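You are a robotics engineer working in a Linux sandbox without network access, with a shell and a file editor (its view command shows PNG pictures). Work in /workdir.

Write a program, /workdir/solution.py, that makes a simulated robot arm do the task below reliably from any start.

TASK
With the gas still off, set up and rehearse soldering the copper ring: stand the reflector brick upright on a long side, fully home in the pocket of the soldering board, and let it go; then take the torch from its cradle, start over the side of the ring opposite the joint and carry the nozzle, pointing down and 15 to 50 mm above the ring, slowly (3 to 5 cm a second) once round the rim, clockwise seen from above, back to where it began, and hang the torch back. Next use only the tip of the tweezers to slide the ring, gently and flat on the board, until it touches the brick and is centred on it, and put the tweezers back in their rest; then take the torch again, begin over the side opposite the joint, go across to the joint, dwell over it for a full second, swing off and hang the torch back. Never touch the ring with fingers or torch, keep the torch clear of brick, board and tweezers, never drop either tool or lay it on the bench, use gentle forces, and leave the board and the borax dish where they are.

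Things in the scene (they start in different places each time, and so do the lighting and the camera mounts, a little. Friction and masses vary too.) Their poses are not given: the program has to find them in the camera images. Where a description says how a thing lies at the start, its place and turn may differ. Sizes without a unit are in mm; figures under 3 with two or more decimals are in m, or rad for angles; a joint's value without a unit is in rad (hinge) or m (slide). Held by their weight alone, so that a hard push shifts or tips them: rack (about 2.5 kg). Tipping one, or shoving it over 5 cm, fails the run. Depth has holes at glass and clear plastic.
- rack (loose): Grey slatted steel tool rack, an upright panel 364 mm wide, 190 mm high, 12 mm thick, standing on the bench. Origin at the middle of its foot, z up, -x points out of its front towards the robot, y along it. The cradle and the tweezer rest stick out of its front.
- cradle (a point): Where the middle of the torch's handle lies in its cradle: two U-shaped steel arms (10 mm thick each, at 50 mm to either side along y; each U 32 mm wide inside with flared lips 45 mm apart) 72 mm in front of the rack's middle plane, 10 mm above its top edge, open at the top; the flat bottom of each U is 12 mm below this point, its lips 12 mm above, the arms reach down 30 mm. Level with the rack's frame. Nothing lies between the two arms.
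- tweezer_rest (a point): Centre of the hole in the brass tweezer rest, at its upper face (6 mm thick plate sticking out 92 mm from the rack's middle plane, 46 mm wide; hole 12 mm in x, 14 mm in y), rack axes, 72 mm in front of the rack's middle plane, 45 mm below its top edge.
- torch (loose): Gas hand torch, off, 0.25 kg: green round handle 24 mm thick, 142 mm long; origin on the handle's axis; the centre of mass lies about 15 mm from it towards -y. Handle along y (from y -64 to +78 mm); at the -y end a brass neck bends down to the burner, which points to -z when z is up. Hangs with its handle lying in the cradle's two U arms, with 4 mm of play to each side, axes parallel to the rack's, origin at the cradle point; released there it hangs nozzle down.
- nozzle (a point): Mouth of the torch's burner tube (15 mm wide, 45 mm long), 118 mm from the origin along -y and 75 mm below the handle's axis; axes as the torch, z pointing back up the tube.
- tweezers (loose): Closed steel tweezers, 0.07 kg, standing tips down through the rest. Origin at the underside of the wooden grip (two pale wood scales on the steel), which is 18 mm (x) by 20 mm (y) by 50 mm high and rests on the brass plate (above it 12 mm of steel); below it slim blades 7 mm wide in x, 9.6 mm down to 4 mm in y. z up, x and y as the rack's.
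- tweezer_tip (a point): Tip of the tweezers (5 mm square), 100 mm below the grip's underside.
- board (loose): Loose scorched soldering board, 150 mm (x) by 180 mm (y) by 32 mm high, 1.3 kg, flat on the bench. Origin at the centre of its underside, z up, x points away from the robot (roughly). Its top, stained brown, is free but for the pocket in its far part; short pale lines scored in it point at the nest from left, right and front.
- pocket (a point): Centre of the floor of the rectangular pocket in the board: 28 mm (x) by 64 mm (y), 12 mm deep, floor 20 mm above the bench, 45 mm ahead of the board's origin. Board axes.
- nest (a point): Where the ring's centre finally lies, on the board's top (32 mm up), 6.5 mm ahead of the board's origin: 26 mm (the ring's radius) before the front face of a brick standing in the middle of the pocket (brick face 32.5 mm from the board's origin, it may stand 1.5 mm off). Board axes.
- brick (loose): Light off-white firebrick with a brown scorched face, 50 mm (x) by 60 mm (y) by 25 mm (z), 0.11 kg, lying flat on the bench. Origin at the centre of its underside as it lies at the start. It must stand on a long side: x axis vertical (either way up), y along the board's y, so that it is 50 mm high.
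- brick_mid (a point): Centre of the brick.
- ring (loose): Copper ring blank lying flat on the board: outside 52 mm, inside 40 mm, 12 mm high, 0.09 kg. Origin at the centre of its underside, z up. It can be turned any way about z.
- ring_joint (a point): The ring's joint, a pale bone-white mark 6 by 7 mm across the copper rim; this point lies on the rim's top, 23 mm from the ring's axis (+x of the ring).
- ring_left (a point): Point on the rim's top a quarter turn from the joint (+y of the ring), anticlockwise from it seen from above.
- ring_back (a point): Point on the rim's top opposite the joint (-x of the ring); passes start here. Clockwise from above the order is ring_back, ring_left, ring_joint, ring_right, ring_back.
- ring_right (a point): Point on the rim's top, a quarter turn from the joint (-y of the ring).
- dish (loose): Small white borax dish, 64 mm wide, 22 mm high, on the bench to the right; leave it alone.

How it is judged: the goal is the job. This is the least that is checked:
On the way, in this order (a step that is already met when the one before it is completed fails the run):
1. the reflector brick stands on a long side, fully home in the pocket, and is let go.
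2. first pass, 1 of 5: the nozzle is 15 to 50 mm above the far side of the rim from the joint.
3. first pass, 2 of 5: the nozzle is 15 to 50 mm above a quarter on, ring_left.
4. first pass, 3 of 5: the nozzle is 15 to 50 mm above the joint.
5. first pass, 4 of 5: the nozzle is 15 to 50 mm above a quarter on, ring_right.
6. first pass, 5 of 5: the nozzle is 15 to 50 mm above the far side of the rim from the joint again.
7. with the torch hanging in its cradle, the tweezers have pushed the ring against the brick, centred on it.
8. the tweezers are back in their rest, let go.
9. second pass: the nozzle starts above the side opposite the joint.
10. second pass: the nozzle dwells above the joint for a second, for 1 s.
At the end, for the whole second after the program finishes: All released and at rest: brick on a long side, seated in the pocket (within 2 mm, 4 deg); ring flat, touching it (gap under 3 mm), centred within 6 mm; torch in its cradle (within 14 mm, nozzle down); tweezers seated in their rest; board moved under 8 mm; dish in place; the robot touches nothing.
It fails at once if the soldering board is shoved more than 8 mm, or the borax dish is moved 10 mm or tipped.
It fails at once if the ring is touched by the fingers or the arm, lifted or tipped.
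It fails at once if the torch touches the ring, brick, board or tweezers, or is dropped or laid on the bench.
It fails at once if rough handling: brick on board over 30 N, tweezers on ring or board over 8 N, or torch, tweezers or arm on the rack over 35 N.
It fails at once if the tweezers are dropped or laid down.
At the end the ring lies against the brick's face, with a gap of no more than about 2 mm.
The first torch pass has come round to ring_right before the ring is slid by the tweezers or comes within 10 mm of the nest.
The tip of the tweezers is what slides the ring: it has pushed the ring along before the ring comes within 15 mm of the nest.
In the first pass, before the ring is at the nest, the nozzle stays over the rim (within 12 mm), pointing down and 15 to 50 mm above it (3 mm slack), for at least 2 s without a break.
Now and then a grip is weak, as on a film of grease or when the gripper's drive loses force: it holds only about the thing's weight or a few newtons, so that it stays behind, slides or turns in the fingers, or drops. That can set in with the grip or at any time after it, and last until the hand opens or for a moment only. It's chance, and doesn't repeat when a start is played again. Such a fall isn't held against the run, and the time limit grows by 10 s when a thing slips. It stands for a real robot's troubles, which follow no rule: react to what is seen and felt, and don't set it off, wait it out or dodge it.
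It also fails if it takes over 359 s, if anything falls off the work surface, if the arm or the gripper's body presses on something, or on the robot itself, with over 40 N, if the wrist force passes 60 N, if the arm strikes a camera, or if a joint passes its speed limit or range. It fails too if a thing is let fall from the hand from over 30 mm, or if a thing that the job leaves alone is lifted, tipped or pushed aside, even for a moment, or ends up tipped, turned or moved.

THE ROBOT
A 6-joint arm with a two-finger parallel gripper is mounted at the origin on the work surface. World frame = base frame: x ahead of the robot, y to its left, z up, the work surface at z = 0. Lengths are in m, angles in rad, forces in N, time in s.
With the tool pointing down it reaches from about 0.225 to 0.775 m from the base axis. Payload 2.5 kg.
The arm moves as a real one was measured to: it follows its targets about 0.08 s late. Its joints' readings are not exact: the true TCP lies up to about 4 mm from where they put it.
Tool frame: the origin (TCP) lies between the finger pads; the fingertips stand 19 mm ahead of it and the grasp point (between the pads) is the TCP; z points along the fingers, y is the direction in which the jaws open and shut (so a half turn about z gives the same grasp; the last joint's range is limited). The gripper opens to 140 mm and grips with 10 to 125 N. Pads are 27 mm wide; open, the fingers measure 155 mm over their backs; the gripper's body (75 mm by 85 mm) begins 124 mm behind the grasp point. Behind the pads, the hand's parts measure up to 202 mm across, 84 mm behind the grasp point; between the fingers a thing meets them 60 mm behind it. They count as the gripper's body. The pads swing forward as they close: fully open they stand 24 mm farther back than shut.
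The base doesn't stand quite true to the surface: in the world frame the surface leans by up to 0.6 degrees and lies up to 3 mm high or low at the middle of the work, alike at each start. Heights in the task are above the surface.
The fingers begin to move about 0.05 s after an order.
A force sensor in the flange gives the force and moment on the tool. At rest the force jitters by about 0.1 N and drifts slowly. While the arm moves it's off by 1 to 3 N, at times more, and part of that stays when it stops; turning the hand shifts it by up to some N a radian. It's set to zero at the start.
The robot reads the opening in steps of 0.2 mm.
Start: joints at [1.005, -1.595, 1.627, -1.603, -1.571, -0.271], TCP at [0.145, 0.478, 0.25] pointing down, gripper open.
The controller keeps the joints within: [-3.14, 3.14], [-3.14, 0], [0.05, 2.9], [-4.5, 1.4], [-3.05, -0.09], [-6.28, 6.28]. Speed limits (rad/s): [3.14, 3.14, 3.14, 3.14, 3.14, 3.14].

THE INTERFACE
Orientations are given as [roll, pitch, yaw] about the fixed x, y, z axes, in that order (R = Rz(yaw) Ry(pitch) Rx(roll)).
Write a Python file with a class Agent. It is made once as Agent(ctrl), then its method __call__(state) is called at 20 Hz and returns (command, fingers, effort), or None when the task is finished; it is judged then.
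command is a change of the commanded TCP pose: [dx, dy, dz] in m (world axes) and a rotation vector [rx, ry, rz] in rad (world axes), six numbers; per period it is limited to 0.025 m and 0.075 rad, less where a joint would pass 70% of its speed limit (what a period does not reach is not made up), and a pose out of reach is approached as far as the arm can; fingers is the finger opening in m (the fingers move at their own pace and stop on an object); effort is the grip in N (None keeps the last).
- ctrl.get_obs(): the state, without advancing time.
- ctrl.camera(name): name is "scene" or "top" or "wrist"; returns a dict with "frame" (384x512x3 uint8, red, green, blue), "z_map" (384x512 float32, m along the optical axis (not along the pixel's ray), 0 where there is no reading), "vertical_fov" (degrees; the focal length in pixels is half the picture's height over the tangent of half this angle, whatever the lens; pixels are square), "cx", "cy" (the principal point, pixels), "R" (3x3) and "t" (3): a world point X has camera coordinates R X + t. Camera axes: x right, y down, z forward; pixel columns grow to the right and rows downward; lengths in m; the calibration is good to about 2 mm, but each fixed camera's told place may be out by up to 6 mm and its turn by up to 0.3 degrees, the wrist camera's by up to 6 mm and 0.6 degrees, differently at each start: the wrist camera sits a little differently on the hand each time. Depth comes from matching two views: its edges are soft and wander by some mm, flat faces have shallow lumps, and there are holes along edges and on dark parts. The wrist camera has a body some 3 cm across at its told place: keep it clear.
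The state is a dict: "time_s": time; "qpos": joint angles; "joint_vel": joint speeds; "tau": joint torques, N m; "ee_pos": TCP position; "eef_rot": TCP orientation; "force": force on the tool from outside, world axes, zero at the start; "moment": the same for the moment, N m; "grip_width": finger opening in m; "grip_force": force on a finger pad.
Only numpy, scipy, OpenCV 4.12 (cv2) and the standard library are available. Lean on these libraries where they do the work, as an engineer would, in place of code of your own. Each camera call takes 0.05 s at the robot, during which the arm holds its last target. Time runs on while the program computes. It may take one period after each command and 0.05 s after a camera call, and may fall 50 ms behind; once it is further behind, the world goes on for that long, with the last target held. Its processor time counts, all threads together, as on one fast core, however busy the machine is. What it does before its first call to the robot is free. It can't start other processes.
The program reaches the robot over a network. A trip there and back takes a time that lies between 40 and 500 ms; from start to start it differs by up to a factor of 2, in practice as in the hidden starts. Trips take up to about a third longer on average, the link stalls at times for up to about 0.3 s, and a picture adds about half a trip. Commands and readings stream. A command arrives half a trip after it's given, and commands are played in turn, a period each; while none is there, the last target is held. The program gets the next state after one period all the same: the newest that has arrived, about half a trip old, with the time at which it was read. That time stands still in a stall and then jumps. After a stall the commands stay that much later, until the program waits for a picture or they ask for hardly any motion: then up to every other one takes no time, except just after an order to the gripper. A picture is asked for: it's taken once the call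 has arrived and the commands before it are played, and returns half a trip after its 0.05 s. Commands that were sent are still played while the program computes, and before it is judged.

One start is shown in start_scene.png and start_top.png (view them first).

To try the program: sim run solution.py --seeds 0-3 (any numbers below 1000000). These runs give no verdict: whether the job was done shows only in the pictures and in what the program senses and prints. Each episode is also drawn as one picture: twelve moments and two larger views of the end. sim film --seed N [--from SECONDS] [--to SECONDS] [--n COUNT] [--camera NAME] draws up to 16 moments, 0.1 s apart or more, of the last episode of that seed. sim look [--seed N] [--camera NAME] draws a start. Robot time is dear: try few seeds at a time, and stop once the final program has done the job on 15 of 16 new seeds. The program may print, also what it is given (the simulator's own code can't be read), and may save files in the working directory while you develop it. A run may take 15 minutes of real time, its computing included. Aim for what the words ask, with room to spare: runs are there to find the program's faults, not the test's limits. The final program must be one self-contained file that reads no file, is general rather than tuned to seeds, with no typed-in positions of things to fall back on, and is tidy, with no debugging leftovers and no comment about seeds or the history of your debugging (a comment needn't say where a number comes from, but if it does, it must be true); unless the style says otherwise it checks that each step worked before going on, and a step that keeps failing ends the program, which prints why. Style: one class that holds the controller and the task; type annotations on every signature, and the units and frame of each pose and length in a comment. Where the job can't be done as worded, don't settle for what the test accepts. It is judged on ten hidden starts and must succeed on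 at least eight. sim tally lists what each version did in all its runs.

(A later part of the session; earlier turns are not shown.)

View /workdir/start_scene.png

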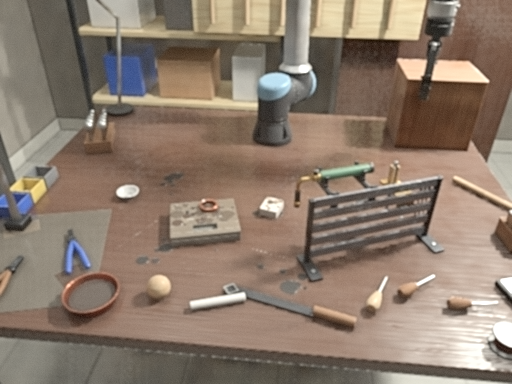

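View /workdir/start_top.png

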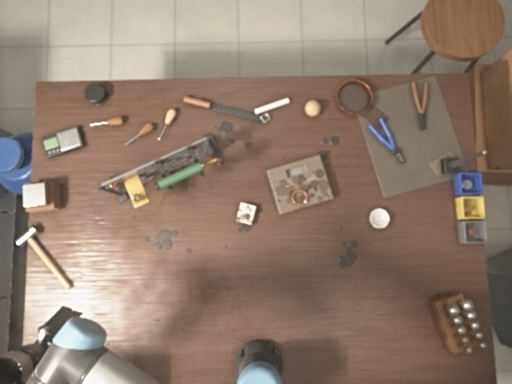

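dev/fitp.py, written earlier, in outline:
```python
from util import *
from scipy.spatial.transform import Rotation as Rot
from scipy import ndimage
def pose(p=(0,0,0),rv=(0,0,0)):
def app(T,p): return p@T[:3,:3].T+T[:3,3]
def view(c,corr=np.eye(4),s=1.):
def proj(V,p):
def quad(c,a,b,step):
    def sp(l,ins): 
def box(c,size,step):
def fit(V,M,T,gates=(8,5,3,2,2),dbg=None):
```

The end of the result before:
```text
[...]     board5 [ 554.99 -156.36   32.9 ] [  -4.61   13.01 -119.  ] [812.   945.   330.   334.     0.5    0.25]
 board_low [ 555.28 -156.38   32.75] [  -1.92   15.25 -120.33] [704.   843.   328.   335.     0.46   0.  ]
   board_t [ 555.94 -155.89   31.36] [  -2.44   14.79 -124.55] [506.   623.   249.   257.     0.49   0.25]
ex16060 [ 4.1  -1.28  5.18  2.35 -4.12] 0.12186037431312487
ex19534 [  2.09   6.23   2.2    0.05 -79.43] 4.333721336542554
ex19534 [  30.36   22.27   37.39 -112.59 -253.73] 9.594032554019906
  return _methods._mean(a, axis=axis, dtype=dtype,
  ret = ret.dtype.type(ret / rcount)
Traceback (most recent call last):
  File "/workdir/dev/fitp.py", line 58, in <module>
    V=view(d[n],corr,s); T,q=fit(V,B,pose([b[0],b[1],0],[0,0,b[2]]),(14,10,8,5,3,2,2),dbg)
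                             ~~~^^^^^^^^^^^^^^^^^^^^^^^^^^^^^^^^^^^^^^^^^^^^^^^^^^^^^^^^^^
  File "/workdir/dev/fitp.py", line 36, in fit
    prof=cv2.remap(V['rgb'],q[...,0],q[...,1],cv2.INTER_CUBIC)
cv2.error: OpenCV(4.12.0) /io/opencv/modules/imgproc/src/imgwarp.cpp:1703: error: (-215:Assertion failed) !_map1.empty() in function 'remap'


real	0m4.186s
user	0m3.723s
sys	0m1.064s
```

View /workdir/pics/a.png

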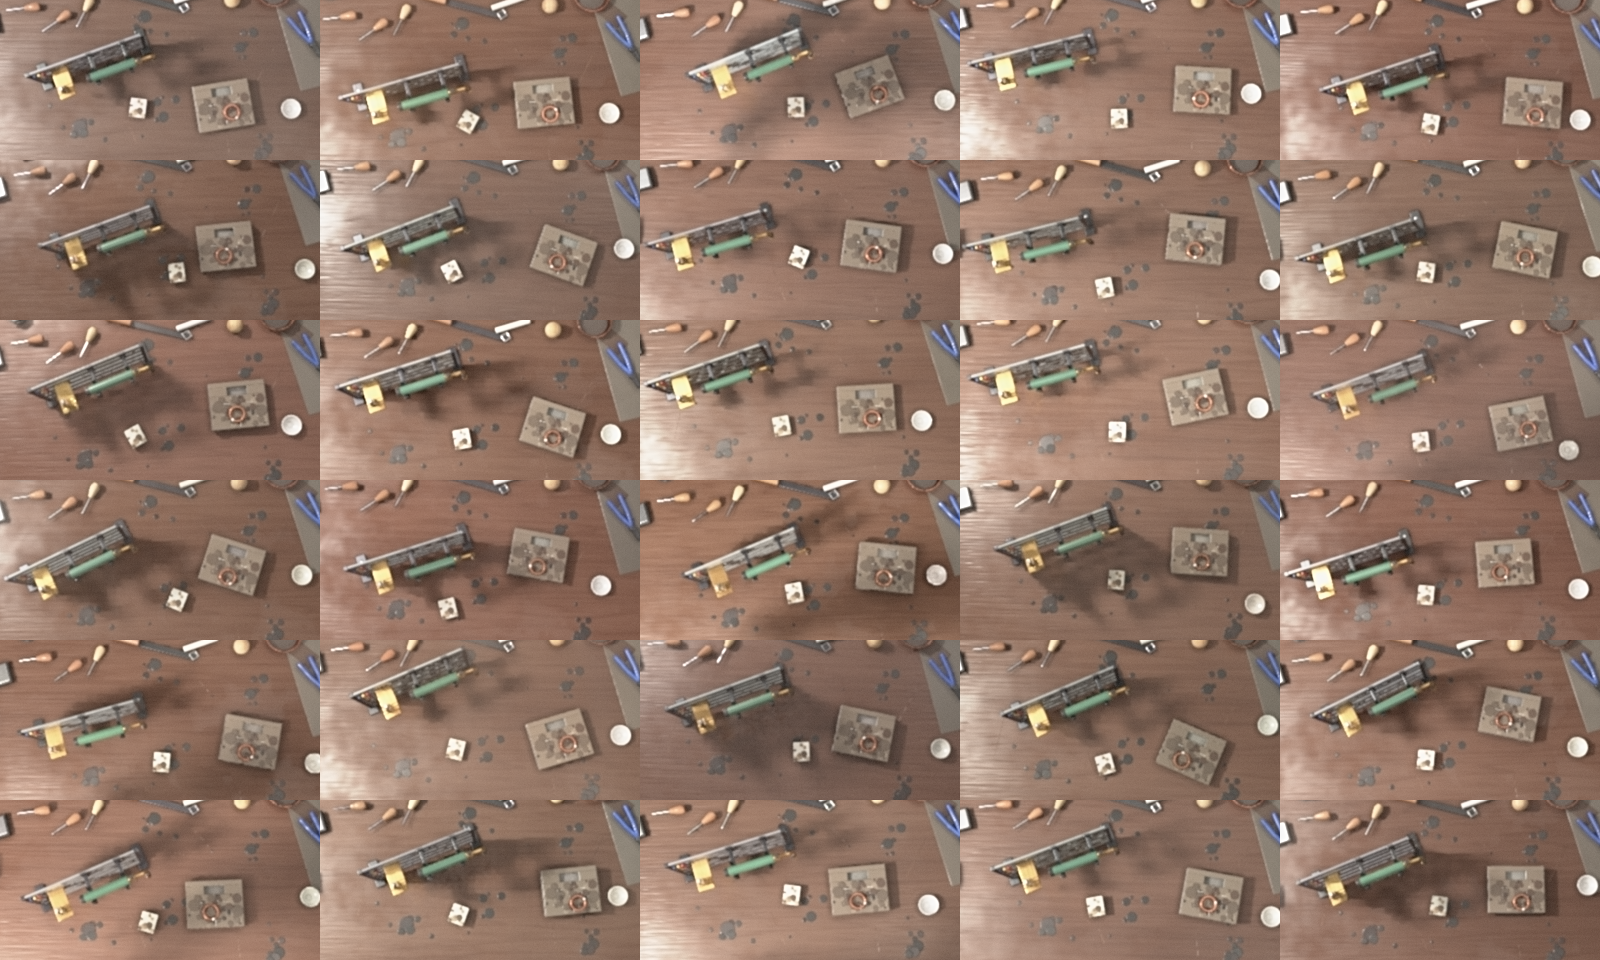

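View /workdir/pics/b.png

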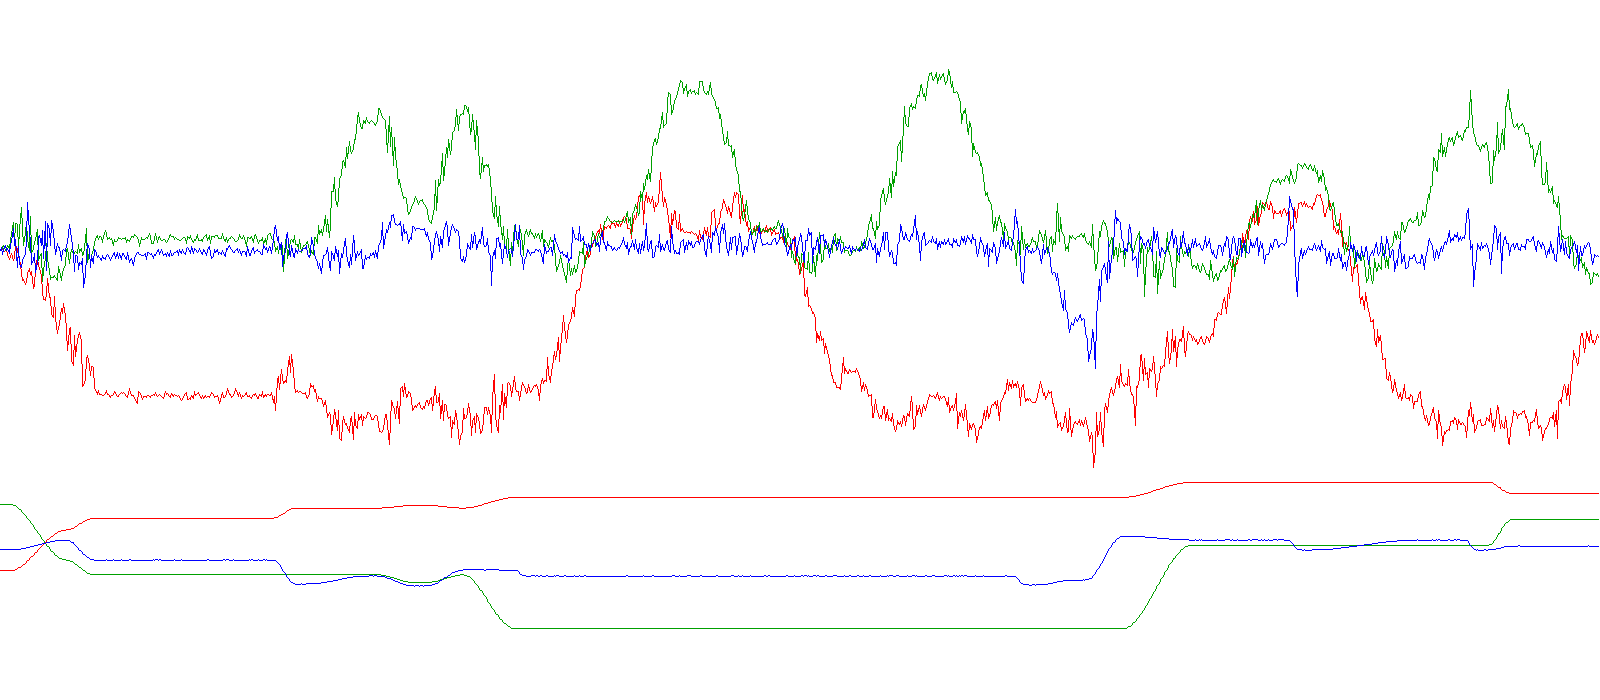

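```bash
cd /workdir/dev; cat > v7.py <<'EOF'
from fitp import *
from scipy.optimize import least_squares
def plane(V):
    P=V['P']; k0=(abs(P[...,2])<.025)&(np.hypot(P[...,0],P[...,1])<.8); k=k0
    for t in (.008,.004,.003):
        p=np.linalg.lstsq(np.c_[P[k][:,:2],np.ones(k.sum())],P[k][:,2],rcond=None)[0]; h=P[...,2]-P[...,:2]@p[:2]-p[2]; k=k0&(abs(h)<t)
    return p,h
ims=[]
for key,b in (('ex6174',(.5195,-.2102,-.14)),('ex16060',(.513,-.1443,-.09)),('ex19534',(.5355,-.1075,.155))):
    d=load(key)['pics']; names=['board0','board1','board2','board5','board_low','board_t']
    corr=np.eye(4); s=1
    for it in range(2):
      obs=[]
      for n in names:
        V=view(d[n],corr,s); p,h=plane(V); m=(abs(h-.032)<.003)&(np.hypot(*(V['P'][...,:2]-b[:2]).transpose(2,0,1))<.135)
        m=cv2.morphologyEx(m.astype(np.uint8),cv2.MORPH_OPEN,np.ones((3,3)))>0
        (x,y),(a,bb),an=cv2.minAreaRect((V['P'][m][:,:2]*1000).astype(np.float32)); an=np.radians((an+45)%90-45)
        T,q=fit(V,B,pose([x/1000,y/1000,p@[x/1000,y/1000,1]],[0,0,an]),(8,5,3,2,2))
        if it==1: print('%10s'%n,app(T,np.array([.045,0,.032]))*1000,Rot.from_matrix(T[:3,:3]).as_euler('xyz')*1000,np.array(q),p*1000)
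        obs.append((view(d[n])['T'],np.linalg.inv(V['T'])@T))
      pts=np.array([[x,y,.032] for x in(-.075,.075) for y in(-.09,.09)])
      def res(x):
        W=np.array([app(C@pose([x[0],x[1],0],[x[2],x[3],0]),app(O,pts)*(1+x[4])/s) for C,O in obs[:5]]); return (W-W.mean(0)).ravel()
      x=least_squares(res,np.zeros(5)).x; corr=pose([x[0],x[1],0],[x[2],x[3],0]); s=1+x[4]; print(key,x*1000,res(x).std()*1000)
    pickle.dump((corr,s),open(f'/workdir/data/{key}_cal.pkl','wb'))
    row=[]
    for n in('f0','f80'):
        c=d[n]; V=view(c,corr,s); Tt=np.eye(4); Tt[:3,3],Tt[:3,:3]=c['cmd']; Q=app(np.linalg.inv(Tt),V['P'])*1000
        k=(Q[...,2]<30)&(Q[...,2]>-90); Q=Q[k]
        for ax in (0,1):
            im=np.full((480,400,3),255,np.uint8); sc=4 if ax==0 else 3
            for g in range(-60,61,10): cv2.line(im,(200+g*sc,0),(200+g*sc,479),(200,200,255) if g else (0,0,255)); 
            for g in range(-90,31,10): cv2.line(im,(0,360+g*4),(399,360+g*4),(200,200,255) if g else (0,0,255))
            u=np.clip(200+Q[:,ax]*sc,0,399).astype(int); v=np.clip(360+Q[:,2]*4,0,479).astype(int); im[v,u]=0; row.append(im)
        t=Q[Q[:,2]>-25]; print(n,'tip pct',np.percentile(t[:,2],[50,90,99]),'x',np.median(t[:,0]),'y',np.percentile(t[:,1],[2,50,98]))
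    ims.append(np.hstack(row))
cv2.imwrite('/workdir/pics/a.png',np.vstack(ims))
EOF
python3 v7.py
```

View /workdir/pics/a.png

```text
ex6174 [-2.9  -2.73  3.38  9.01  4.37] 0.2010701217990813
    board0 [ 555.62 -218.26   33.06] [  -3.4   16.9 -146.7] [735.   884.   348.   349.     0.48   0.25] [-13.49  -1.71   8.19]
    board1 [ 555.58 -218.28   33.13] [  -3.66   15.67 -148.11] [818.   947.   327.   328.     0.49   0.25] [-13.85  -1.64   8.37]
    board2 [ 555.34 -217.92   33.18] [  -3.91   14.09 -146.25] [772.   921.   358.   360.     0.54   0.25] [-13.27  -1.79   8.1 ]
    board5 [ 555.5  -218.25   33.03] [  -1.88   16.58 -147.1 ] [809.   955.   343.   343.     0.49   0.25] [-13.62  -0.92   8.39]
 board_low [ 555.83 -218.1    33.09] [  -1.6    16.5  -145.81] [697.   832.   324.   325.     0.47   0.25] [-13.85  -1.42   8.5 ]
   board_t [ 556.17 -217.88   31.65] [  -2.23   14.93 -152.04] [422.   571.   260.   260.     0.51   0.25] [-14.57  -1.67   7.51]
ex6174 [-2.98 -2.21  4.6   9.11  3.91] 0.10493278336289935
f0 tip pct [-8.12 13.16 26.41] x 12.930895483355243 y [-64.41   0.54  64.67]
f80 tip pct [-8.95 10.6  27.89] x 4.19320328130976 y [-77.67 -39.42  60.02]
ex16060 [ 3.96 -1.01  5.72  2.74 -3.85] 0.19506241447827907
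    board0 [ 555.05 -156.54   32.64] [  -4.13   15.31 -119.92] [744.   898.   348.   348.     0.5    0.25] [-11.88  -1.34   7.09]
    board1 [ 555.17 -156.76   32.69] [  -1.68   14.36 -120.24] [824.   940.   304.   309.     0.52   0.25] [-13.56   0.23   8.17]
    board2 [ 555.2  -156.73   32.74] [  -2.09   14.16 -120.56] [766.   903.   346.   354.     0.49   0.25] [-15.15  -1.38   8.78]
    board5 [ 555.04 -156.25   32.81] [  -5.32   13.54 -118.92] [813.   945.   330.   335.     0.49   0.25] [-13.34  -3.17   7.58]
 board_low [ 555.15 -156.33   32.72] [  -2.17   14.66 -120.3 ] [703.   842.   328.   335.     0.46   0.  ] [-11.87  -1.28   7.15]
   board_t [ 555.92 -155.88   31.2 ] [  -2.75   14.24 -124.75] [508.   623.   248.   256.     0.5    0.25] [-12.51  -0.39   6.17]
ex16060 [ 4.1  -1.26  5.19  2.36 -4.33] 0.12253804647261081
f0 tip pct [-8.7  14.32 27.95] x 12.58182807244157 y [-37.03   0.64  95.93]
f80 tip pct [-8.99  8.97 24.77] x 3.2506613413825214 y [-89.79 -39.83  62.02]
ex19534 [ 0.11 -3.49  2.07 -3.94 -2.06] 0.1789526934800088
    board0 [ 567.44 -104.68   30.86] [  0.49  13.62 144.64] [735.   870.   337.   344.     0.47   0.25] [-12.5   -1.54   5.82]
    board1 [ 567.49 -104.94   30.92] [  0.02  15.04 143.17] [806.   949.   337.   343.     0.5    0.25] [-13.43  -0.98   6.35]
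    board2 [ 567.5  -104.69   30.88] [  0.42  16.05 144.34] [780.   940.   361.   366.     0.51   0.25] [-13.87  -1.88   6.52]
    board5 [ 567.31 -104.52   30.94] [ -0.6   13.63 144.85] [811.   950.   345.   350.     0.48   0.25] [-12.73  -2.38   5.85]
 board_low [ 567.55 -104.35   30.92] [ -0.38  13.59 146.19] [681.   818.   317.   321.     0.45   0.25] [-12.63  -1.47   5.93]
   board_t [ 569.42 -102.8    29.92] [ 10.28  12.78 144.54] [398.   537.   254.   258.     0.54   0.25] [-13.92   6.6    6.42]
ex19534 [ 0.13 -3.73  1.57 -3.95 -1.71] 0.12659568758230166
f0 tip pct [-7.36 13.17 25.77] x 12.587840371034165 y [-68.73   0.52  73.05]
f80 tip pct [-8.32 10.87 24.39] x 4.476218035798507 y [-71.91 -39.86  64.39]
```

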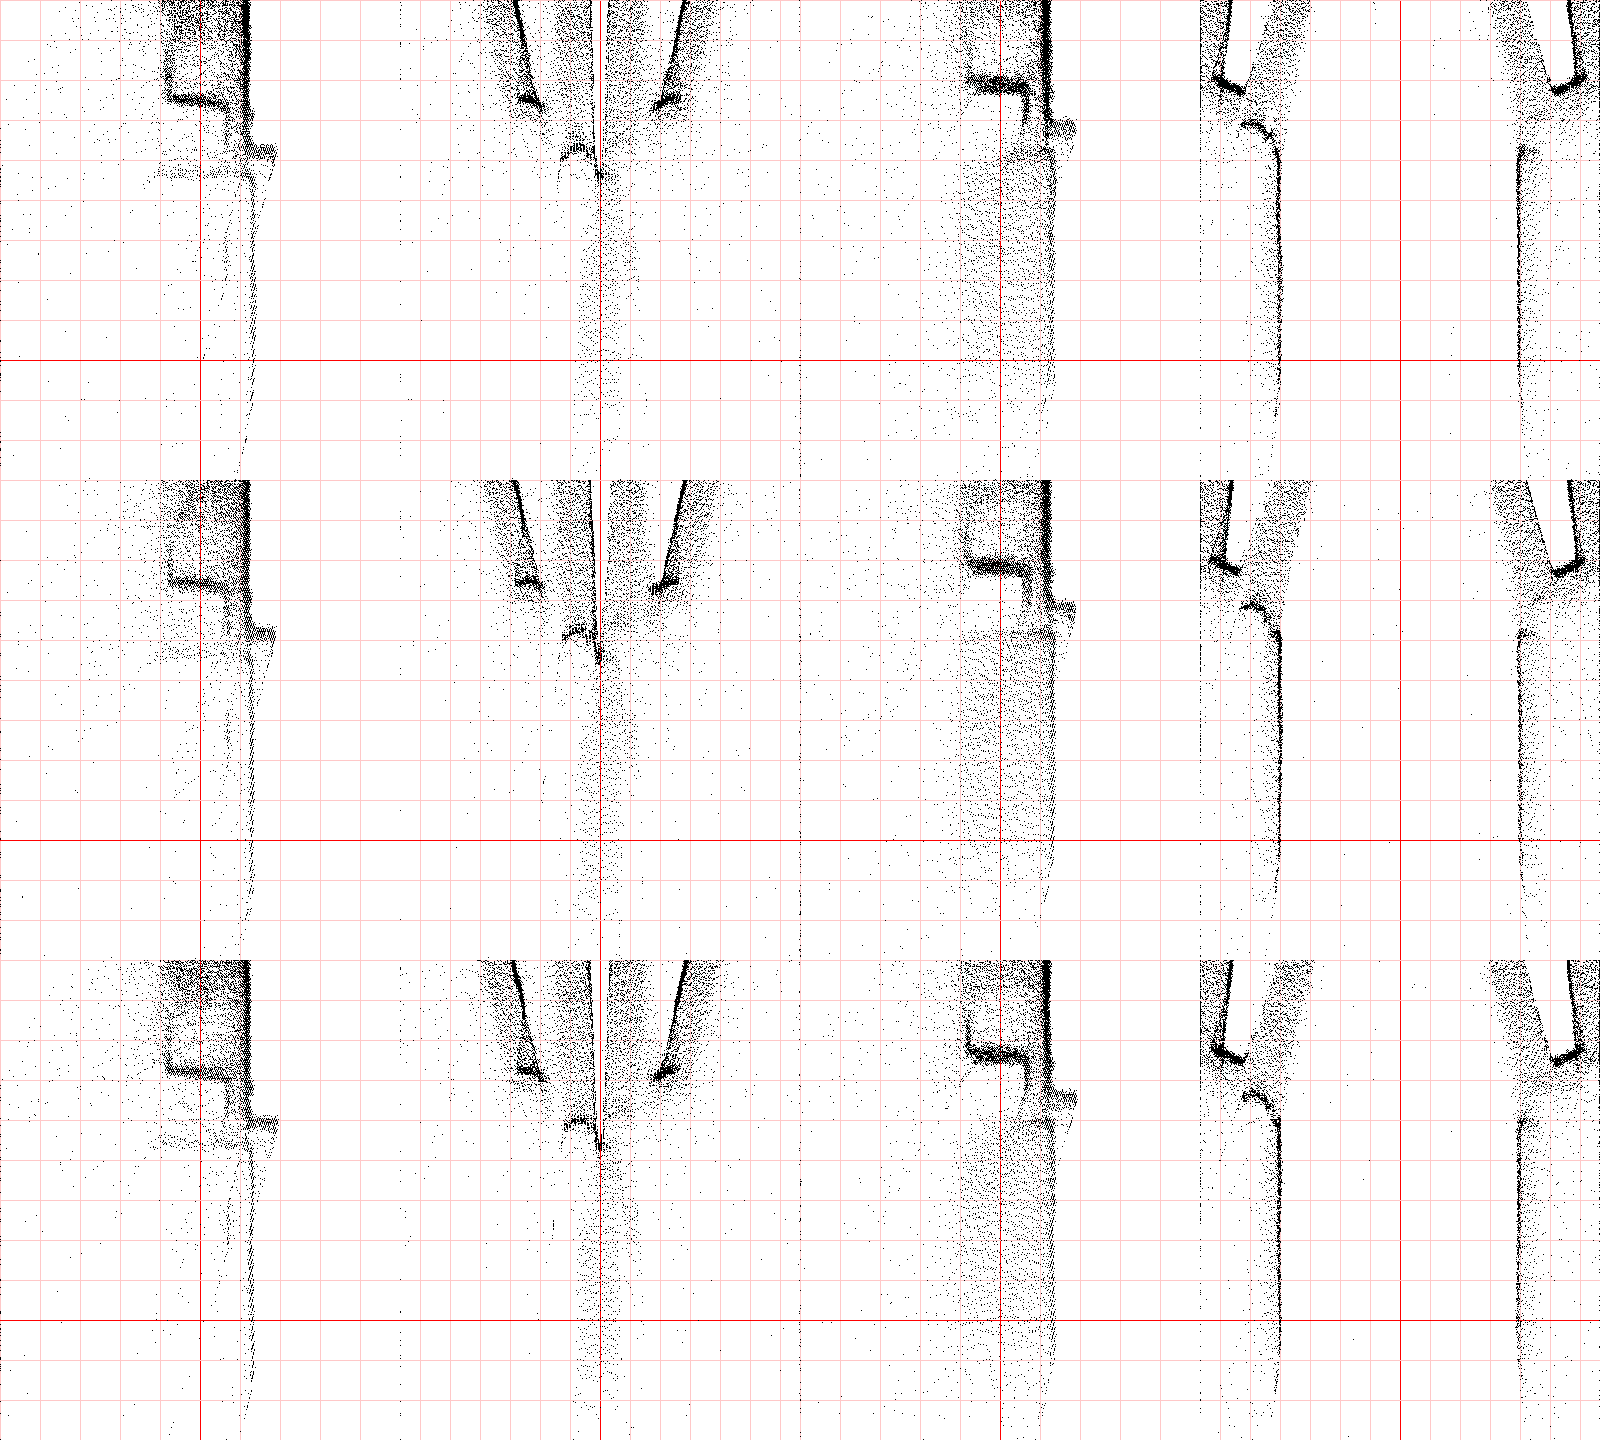

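```bash
cd /workdir/dev; cat > v8.py <<'EOF'
from fitp import *
ims=[]
for key,b in (('ex6174',(.5759,.1906,.282)),('ex16060',(.589,.2744,.425)),('ex19534',(.6068,.2238,.284))):
    d=load(key)['pics']; corr,s=pickle.load(open(f'/workdir/data/{key}_cal.pkl','rb'))
    for n in('f80','board0','board1','board_t','torch4'):
        c=d[n]; V=view(c,corr,s); Tt=np.eye(4); Tt[:3,3],Tt[:3,:3]=c['cmd']; Q=app(np.linalg.inv(Tt),V['P']).reshape(-1,3)*1000; x,y,z=Q.T
        side=[(abs(x-11.5)<2)&(z>-110)&(z<-75)&(y*k>20)&(y*k<80) for k in(-1,1)]
        led=[(abs(x+1)<4)&(abs(y*k-57)<3)&(abs(z+68)<9) for k in(-1,1)]
        print(key,n,[Q[k].mean(0) for k in side],[k.sum() for k in side],'rz',(np.median(x[side[1]])-np.median(x[side[0]]))/(np.median(y[side[1]])-np.median(y[side[0]]))*1000,'ledge',[(round(np.median(z[k]),2),k.sum()) for k in led])
    pts=[];col=[]
    for n in ('torch0','torch1','torch2','torch3','torch4','tw0','tw1'):
        c=d[n]; V=view(c,corr,s); z=V['z']; g=cv2.dilate(z,np.ones((3,3)))-cv2.erode(z,np.ones((3,3)))
        k=(V['P'][...,2]>.02)&(V['P'][...,2]<.225)&(g<.012); pts.append(V['P'][k]); col.append(c['frame'][k])
    P=np.vstack(pts); C=np.vstack(col).astype(int); g=(C[:,1]-C[:,0]>15)&(C[:,1]>C[:,2])&(P[:,2]>.19)
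    m=P[g].mean(0); ax=np.linalg.svd(P[g]-m,full_matrices=False)[2][0]; ax*=np.sign(ax[1]); yaw=np.arctan2(-ax[0],ax[1])
    Q=app(np.linalg.inv(pose([m[0],m[1],0],[0,0,yaw])),P)*1000; Q[:,1]-=np.mean(np.percentile(Q[g,1],[.2,99.8])); print('green',np.percentile(Q[g,1],[.2,99.8]),np.percentile(Q[g,2],50))
    if key=='ex6174':
        for (a,bb,oa,ob,H,sel) in ((1,0,150,40,150,Q[:,2]>110),(1,2,150,-100,130,abs(Q[:,0])<25)):
            im=np.full((H*4,1640,3),255,np.uint8)
            for t in range(0,410,10): cv2.line(im,(t*4,0),(t*4,H*4),(220,220,255) if (t-oa)%50 else (0,0,255))
            for t in range(0,H,10): cv2.line(im,(0,H*4-t*4),(1640,H*4-t*4),(220,220,255) if (t-ob)%50 else (0,0,255))
            u=np.clip((Q[sel,a]+oa)*4,0,1639).astype(int); v=np.clip(H*4-(Q[sel,bb]+ob)*4,0,H*4-1).astype(int); im[v,u]=C[sel][:,::-1]*.7; ims.append(im)
    k=(abs(Q[:,2]-146)<5)&(abs(Q[:,0]-30)<15)&(Q[:,1]>100)&(Q[:,1]<180); print('plate y',np.percentile(Q[k,1],[1,99]),np.median(Q[k,2]))
    k=(abs(Q[:,2]-190)<5)&(abs(Q[:,0]-72)<8); print('bar',np.percentile(Q[k,1],[.1,99.9]),np.median(Q[k],0))
    for sg in(-1,1):
        k=(abs(Q[:,2]-182)<10)&(abs(Q[:,0]-45)<10)&(abs(Q[:,1]-50*sg)<15); print('arm',np.median(Q[k],0))
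cv2.imwrite('/workdir/pics/a.png',np.vstack(ims))
EOF
python3 v8.py
```

View /workdir/pics/a.png

```text
ex6174 f80 [array([ 11.1 , -48.08, -94.66]), array([ 11.79,  47.86, -94.9 ])] [np.int64(3147), np.int64(3256)] rz 6.683625771129577 ledge [(np.float64(-68.59), np.int64(234)), (np.float64(-68.88), np.int64(195))]
ex6174 board0 [array([ 11.12, -48.01, -94.79]), array([ 11.74,  47.75, -94.82])] [np.int64(3254), np.int64(3291)] rz 5.96187666192324 ledge [(np.float64(-68.69), np.int64(239)), (np.float64(-68.96), np.int64(209))]
ex6174 board1 [array([ 11.08, -47.92, -94.93]), array([ 11.75,  47.72, -94.94])] [np.int64(3210), np.int64(3263)] rz 6.6309126154572 ledge [(np.float64(-68.69), np.int64(268)), (np.float64(-68.91), np.int64(248))]
ex6174 board_t [array([ 11.06, -48.21, -94.86]), array([ 11.72,  47.74, -94.89])] [np.int64(3175), np.int64(3237)] rz 6.468813078840456 ledge [(np.float64(-68.76), np.int64(251)), (np.float64(-68.85), np.int64(241))]
ex6174 torch4 [array([ 11.09, -48.14, -94.8 ]), array([ 11.72,  47.97, -94.92])] [np.int64(3219), np.int64(3283)] rz 6.0562048250689005 ledge [(np.float64(-68.71), np.int64(262)), (np.float64(-68.93), np.int64(254))]
green [-64.29  64.29] 213.52771118261245
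plate y [122.93 164.26] 147.31814444996215
bar [-119.42  227.91] [ 69.39  54.61 191.45]
arm [ 45.05 -54.34 182.17]
arm [ 45.27  44.07 182.27]
ex16060 f80 [array([ 11.24, -47.68, -95.1 ]), array([ 11.74,  47.57, -95.08])] [np.int64(3235), np.int64(3299)] rz 4.8128878450637025 ledge [(np.float64(-68.14), np.int64(246)), (np.float64(-68.44), np.int64(265))]
ex16060 board0 [array([ 11.26, -47.74, -94.99]), array([ 11.73,  47.39, -95.07])] [np.int64(3263), np.int64(3273)] rz 4.762159287125128 ledge [(np.float64(-68.07), np.int64(235)), (np.float64(-68.35), np.int64(258))]
ex16060 board1 [array([ 11.24, -47.7 , -95.06]), array([ 11.75,  47.44, -95.17])] [np.int64(3242), np.int64(3318)] rz 4.870434386169384 ledge [(np.float64(-68.22), np.int64(233)), (np.float64(-68.38), np.int64(252))]
ex16060 board_t [array([ 11.26, -47.71, -94.89]), array([ 11.76,  47.39, -95.2 ])] [np.int64(3224), np.int64(3302)] rz 5.093228444562626 ledge [(np.float64(-68.5), np.int64(193)), (np.float64(-68.28), np.int64(259))]
ex16060 torch4 [array([ 11.23, -47.71, -94.83]), array([ 11.72,  47.59, -95.11])] [np.int64(3226), np.int64(3324)] rz 4.765990205500523 ledge [(np.float64(-68.23), np.int64(252)), (np.float64(-68.42), np.int64(240))]
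green [-64.36  64.36] 213.28425156925942
plate y [127.44 169.52] 147.3505969273038
bar [-114.5   232.31] [ 69.79  64.27 191.38]
arm [ 45.34 -49.64 181.79]
arm [ 45.26  49.14 182.18]
ex19534 f80 [array([ 11.64, -47.56, -94.72]), array([ 11.4 ,  47.08, -94.82])] [np.int64(3251), np.int64(3272)] rz -2.3341126644542682 ledge [(np.float64(-66.1), np.int64(245)), (np.float64(-66.07), np.int64(197))]
ex19534 board0 [array([ 11.61, -47.49, -94.74]), array([ 11.39,  47.32, -94.88])] [np.int64(3311), np.int64(3293)] rz -2.4138165632069235 ledge [(np.float64(-65.94), np.int64(246)), (np.float64(-66.14), np.int64(171))]
ex19534 board1 [array([ 11.65, -47.51, -94.94]), array([ 11.41,  47.1 , -94.82])] [np.int64(3328), np.int64(3266)] rz -2.4280224210957715 ledge [(np.float64(-66.07), np.int64(247)), (np.float64(-66.22), np.int64(255))]
ex19534 board_t [array([ 11.69, -47.68, -94.89]), array([ 11.4 ,  47.14, -94.89])] [np.int64(3322), np.int64(3283)] rz -2.9071270649556706 ledge [(np.float64(-65.99), np.int64(220)), (np.float64(-66.33), np.int64(255))]
ex19534 torch4 [array([ 11.66, -47.59, -94.9 ]), array([ 11.44,  47.19, -94.96])] [np.int64(3285), np.int64(3281)] rz -2.048377854753768 ledge [(np.float64(-65.87), np.int64(227)), (np.float64(-66.29), np.int64(254))]
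green [-64.25  64.25] 210.8414441900868
plate y [124.36 166.03] 144.72547063310776
bar [-118.33  228.93] [ 69.4   46.03 189.11]
arm [ 45.11 -52.63 179.37]
arm [ 45.53  45.92 179.6 ]
```

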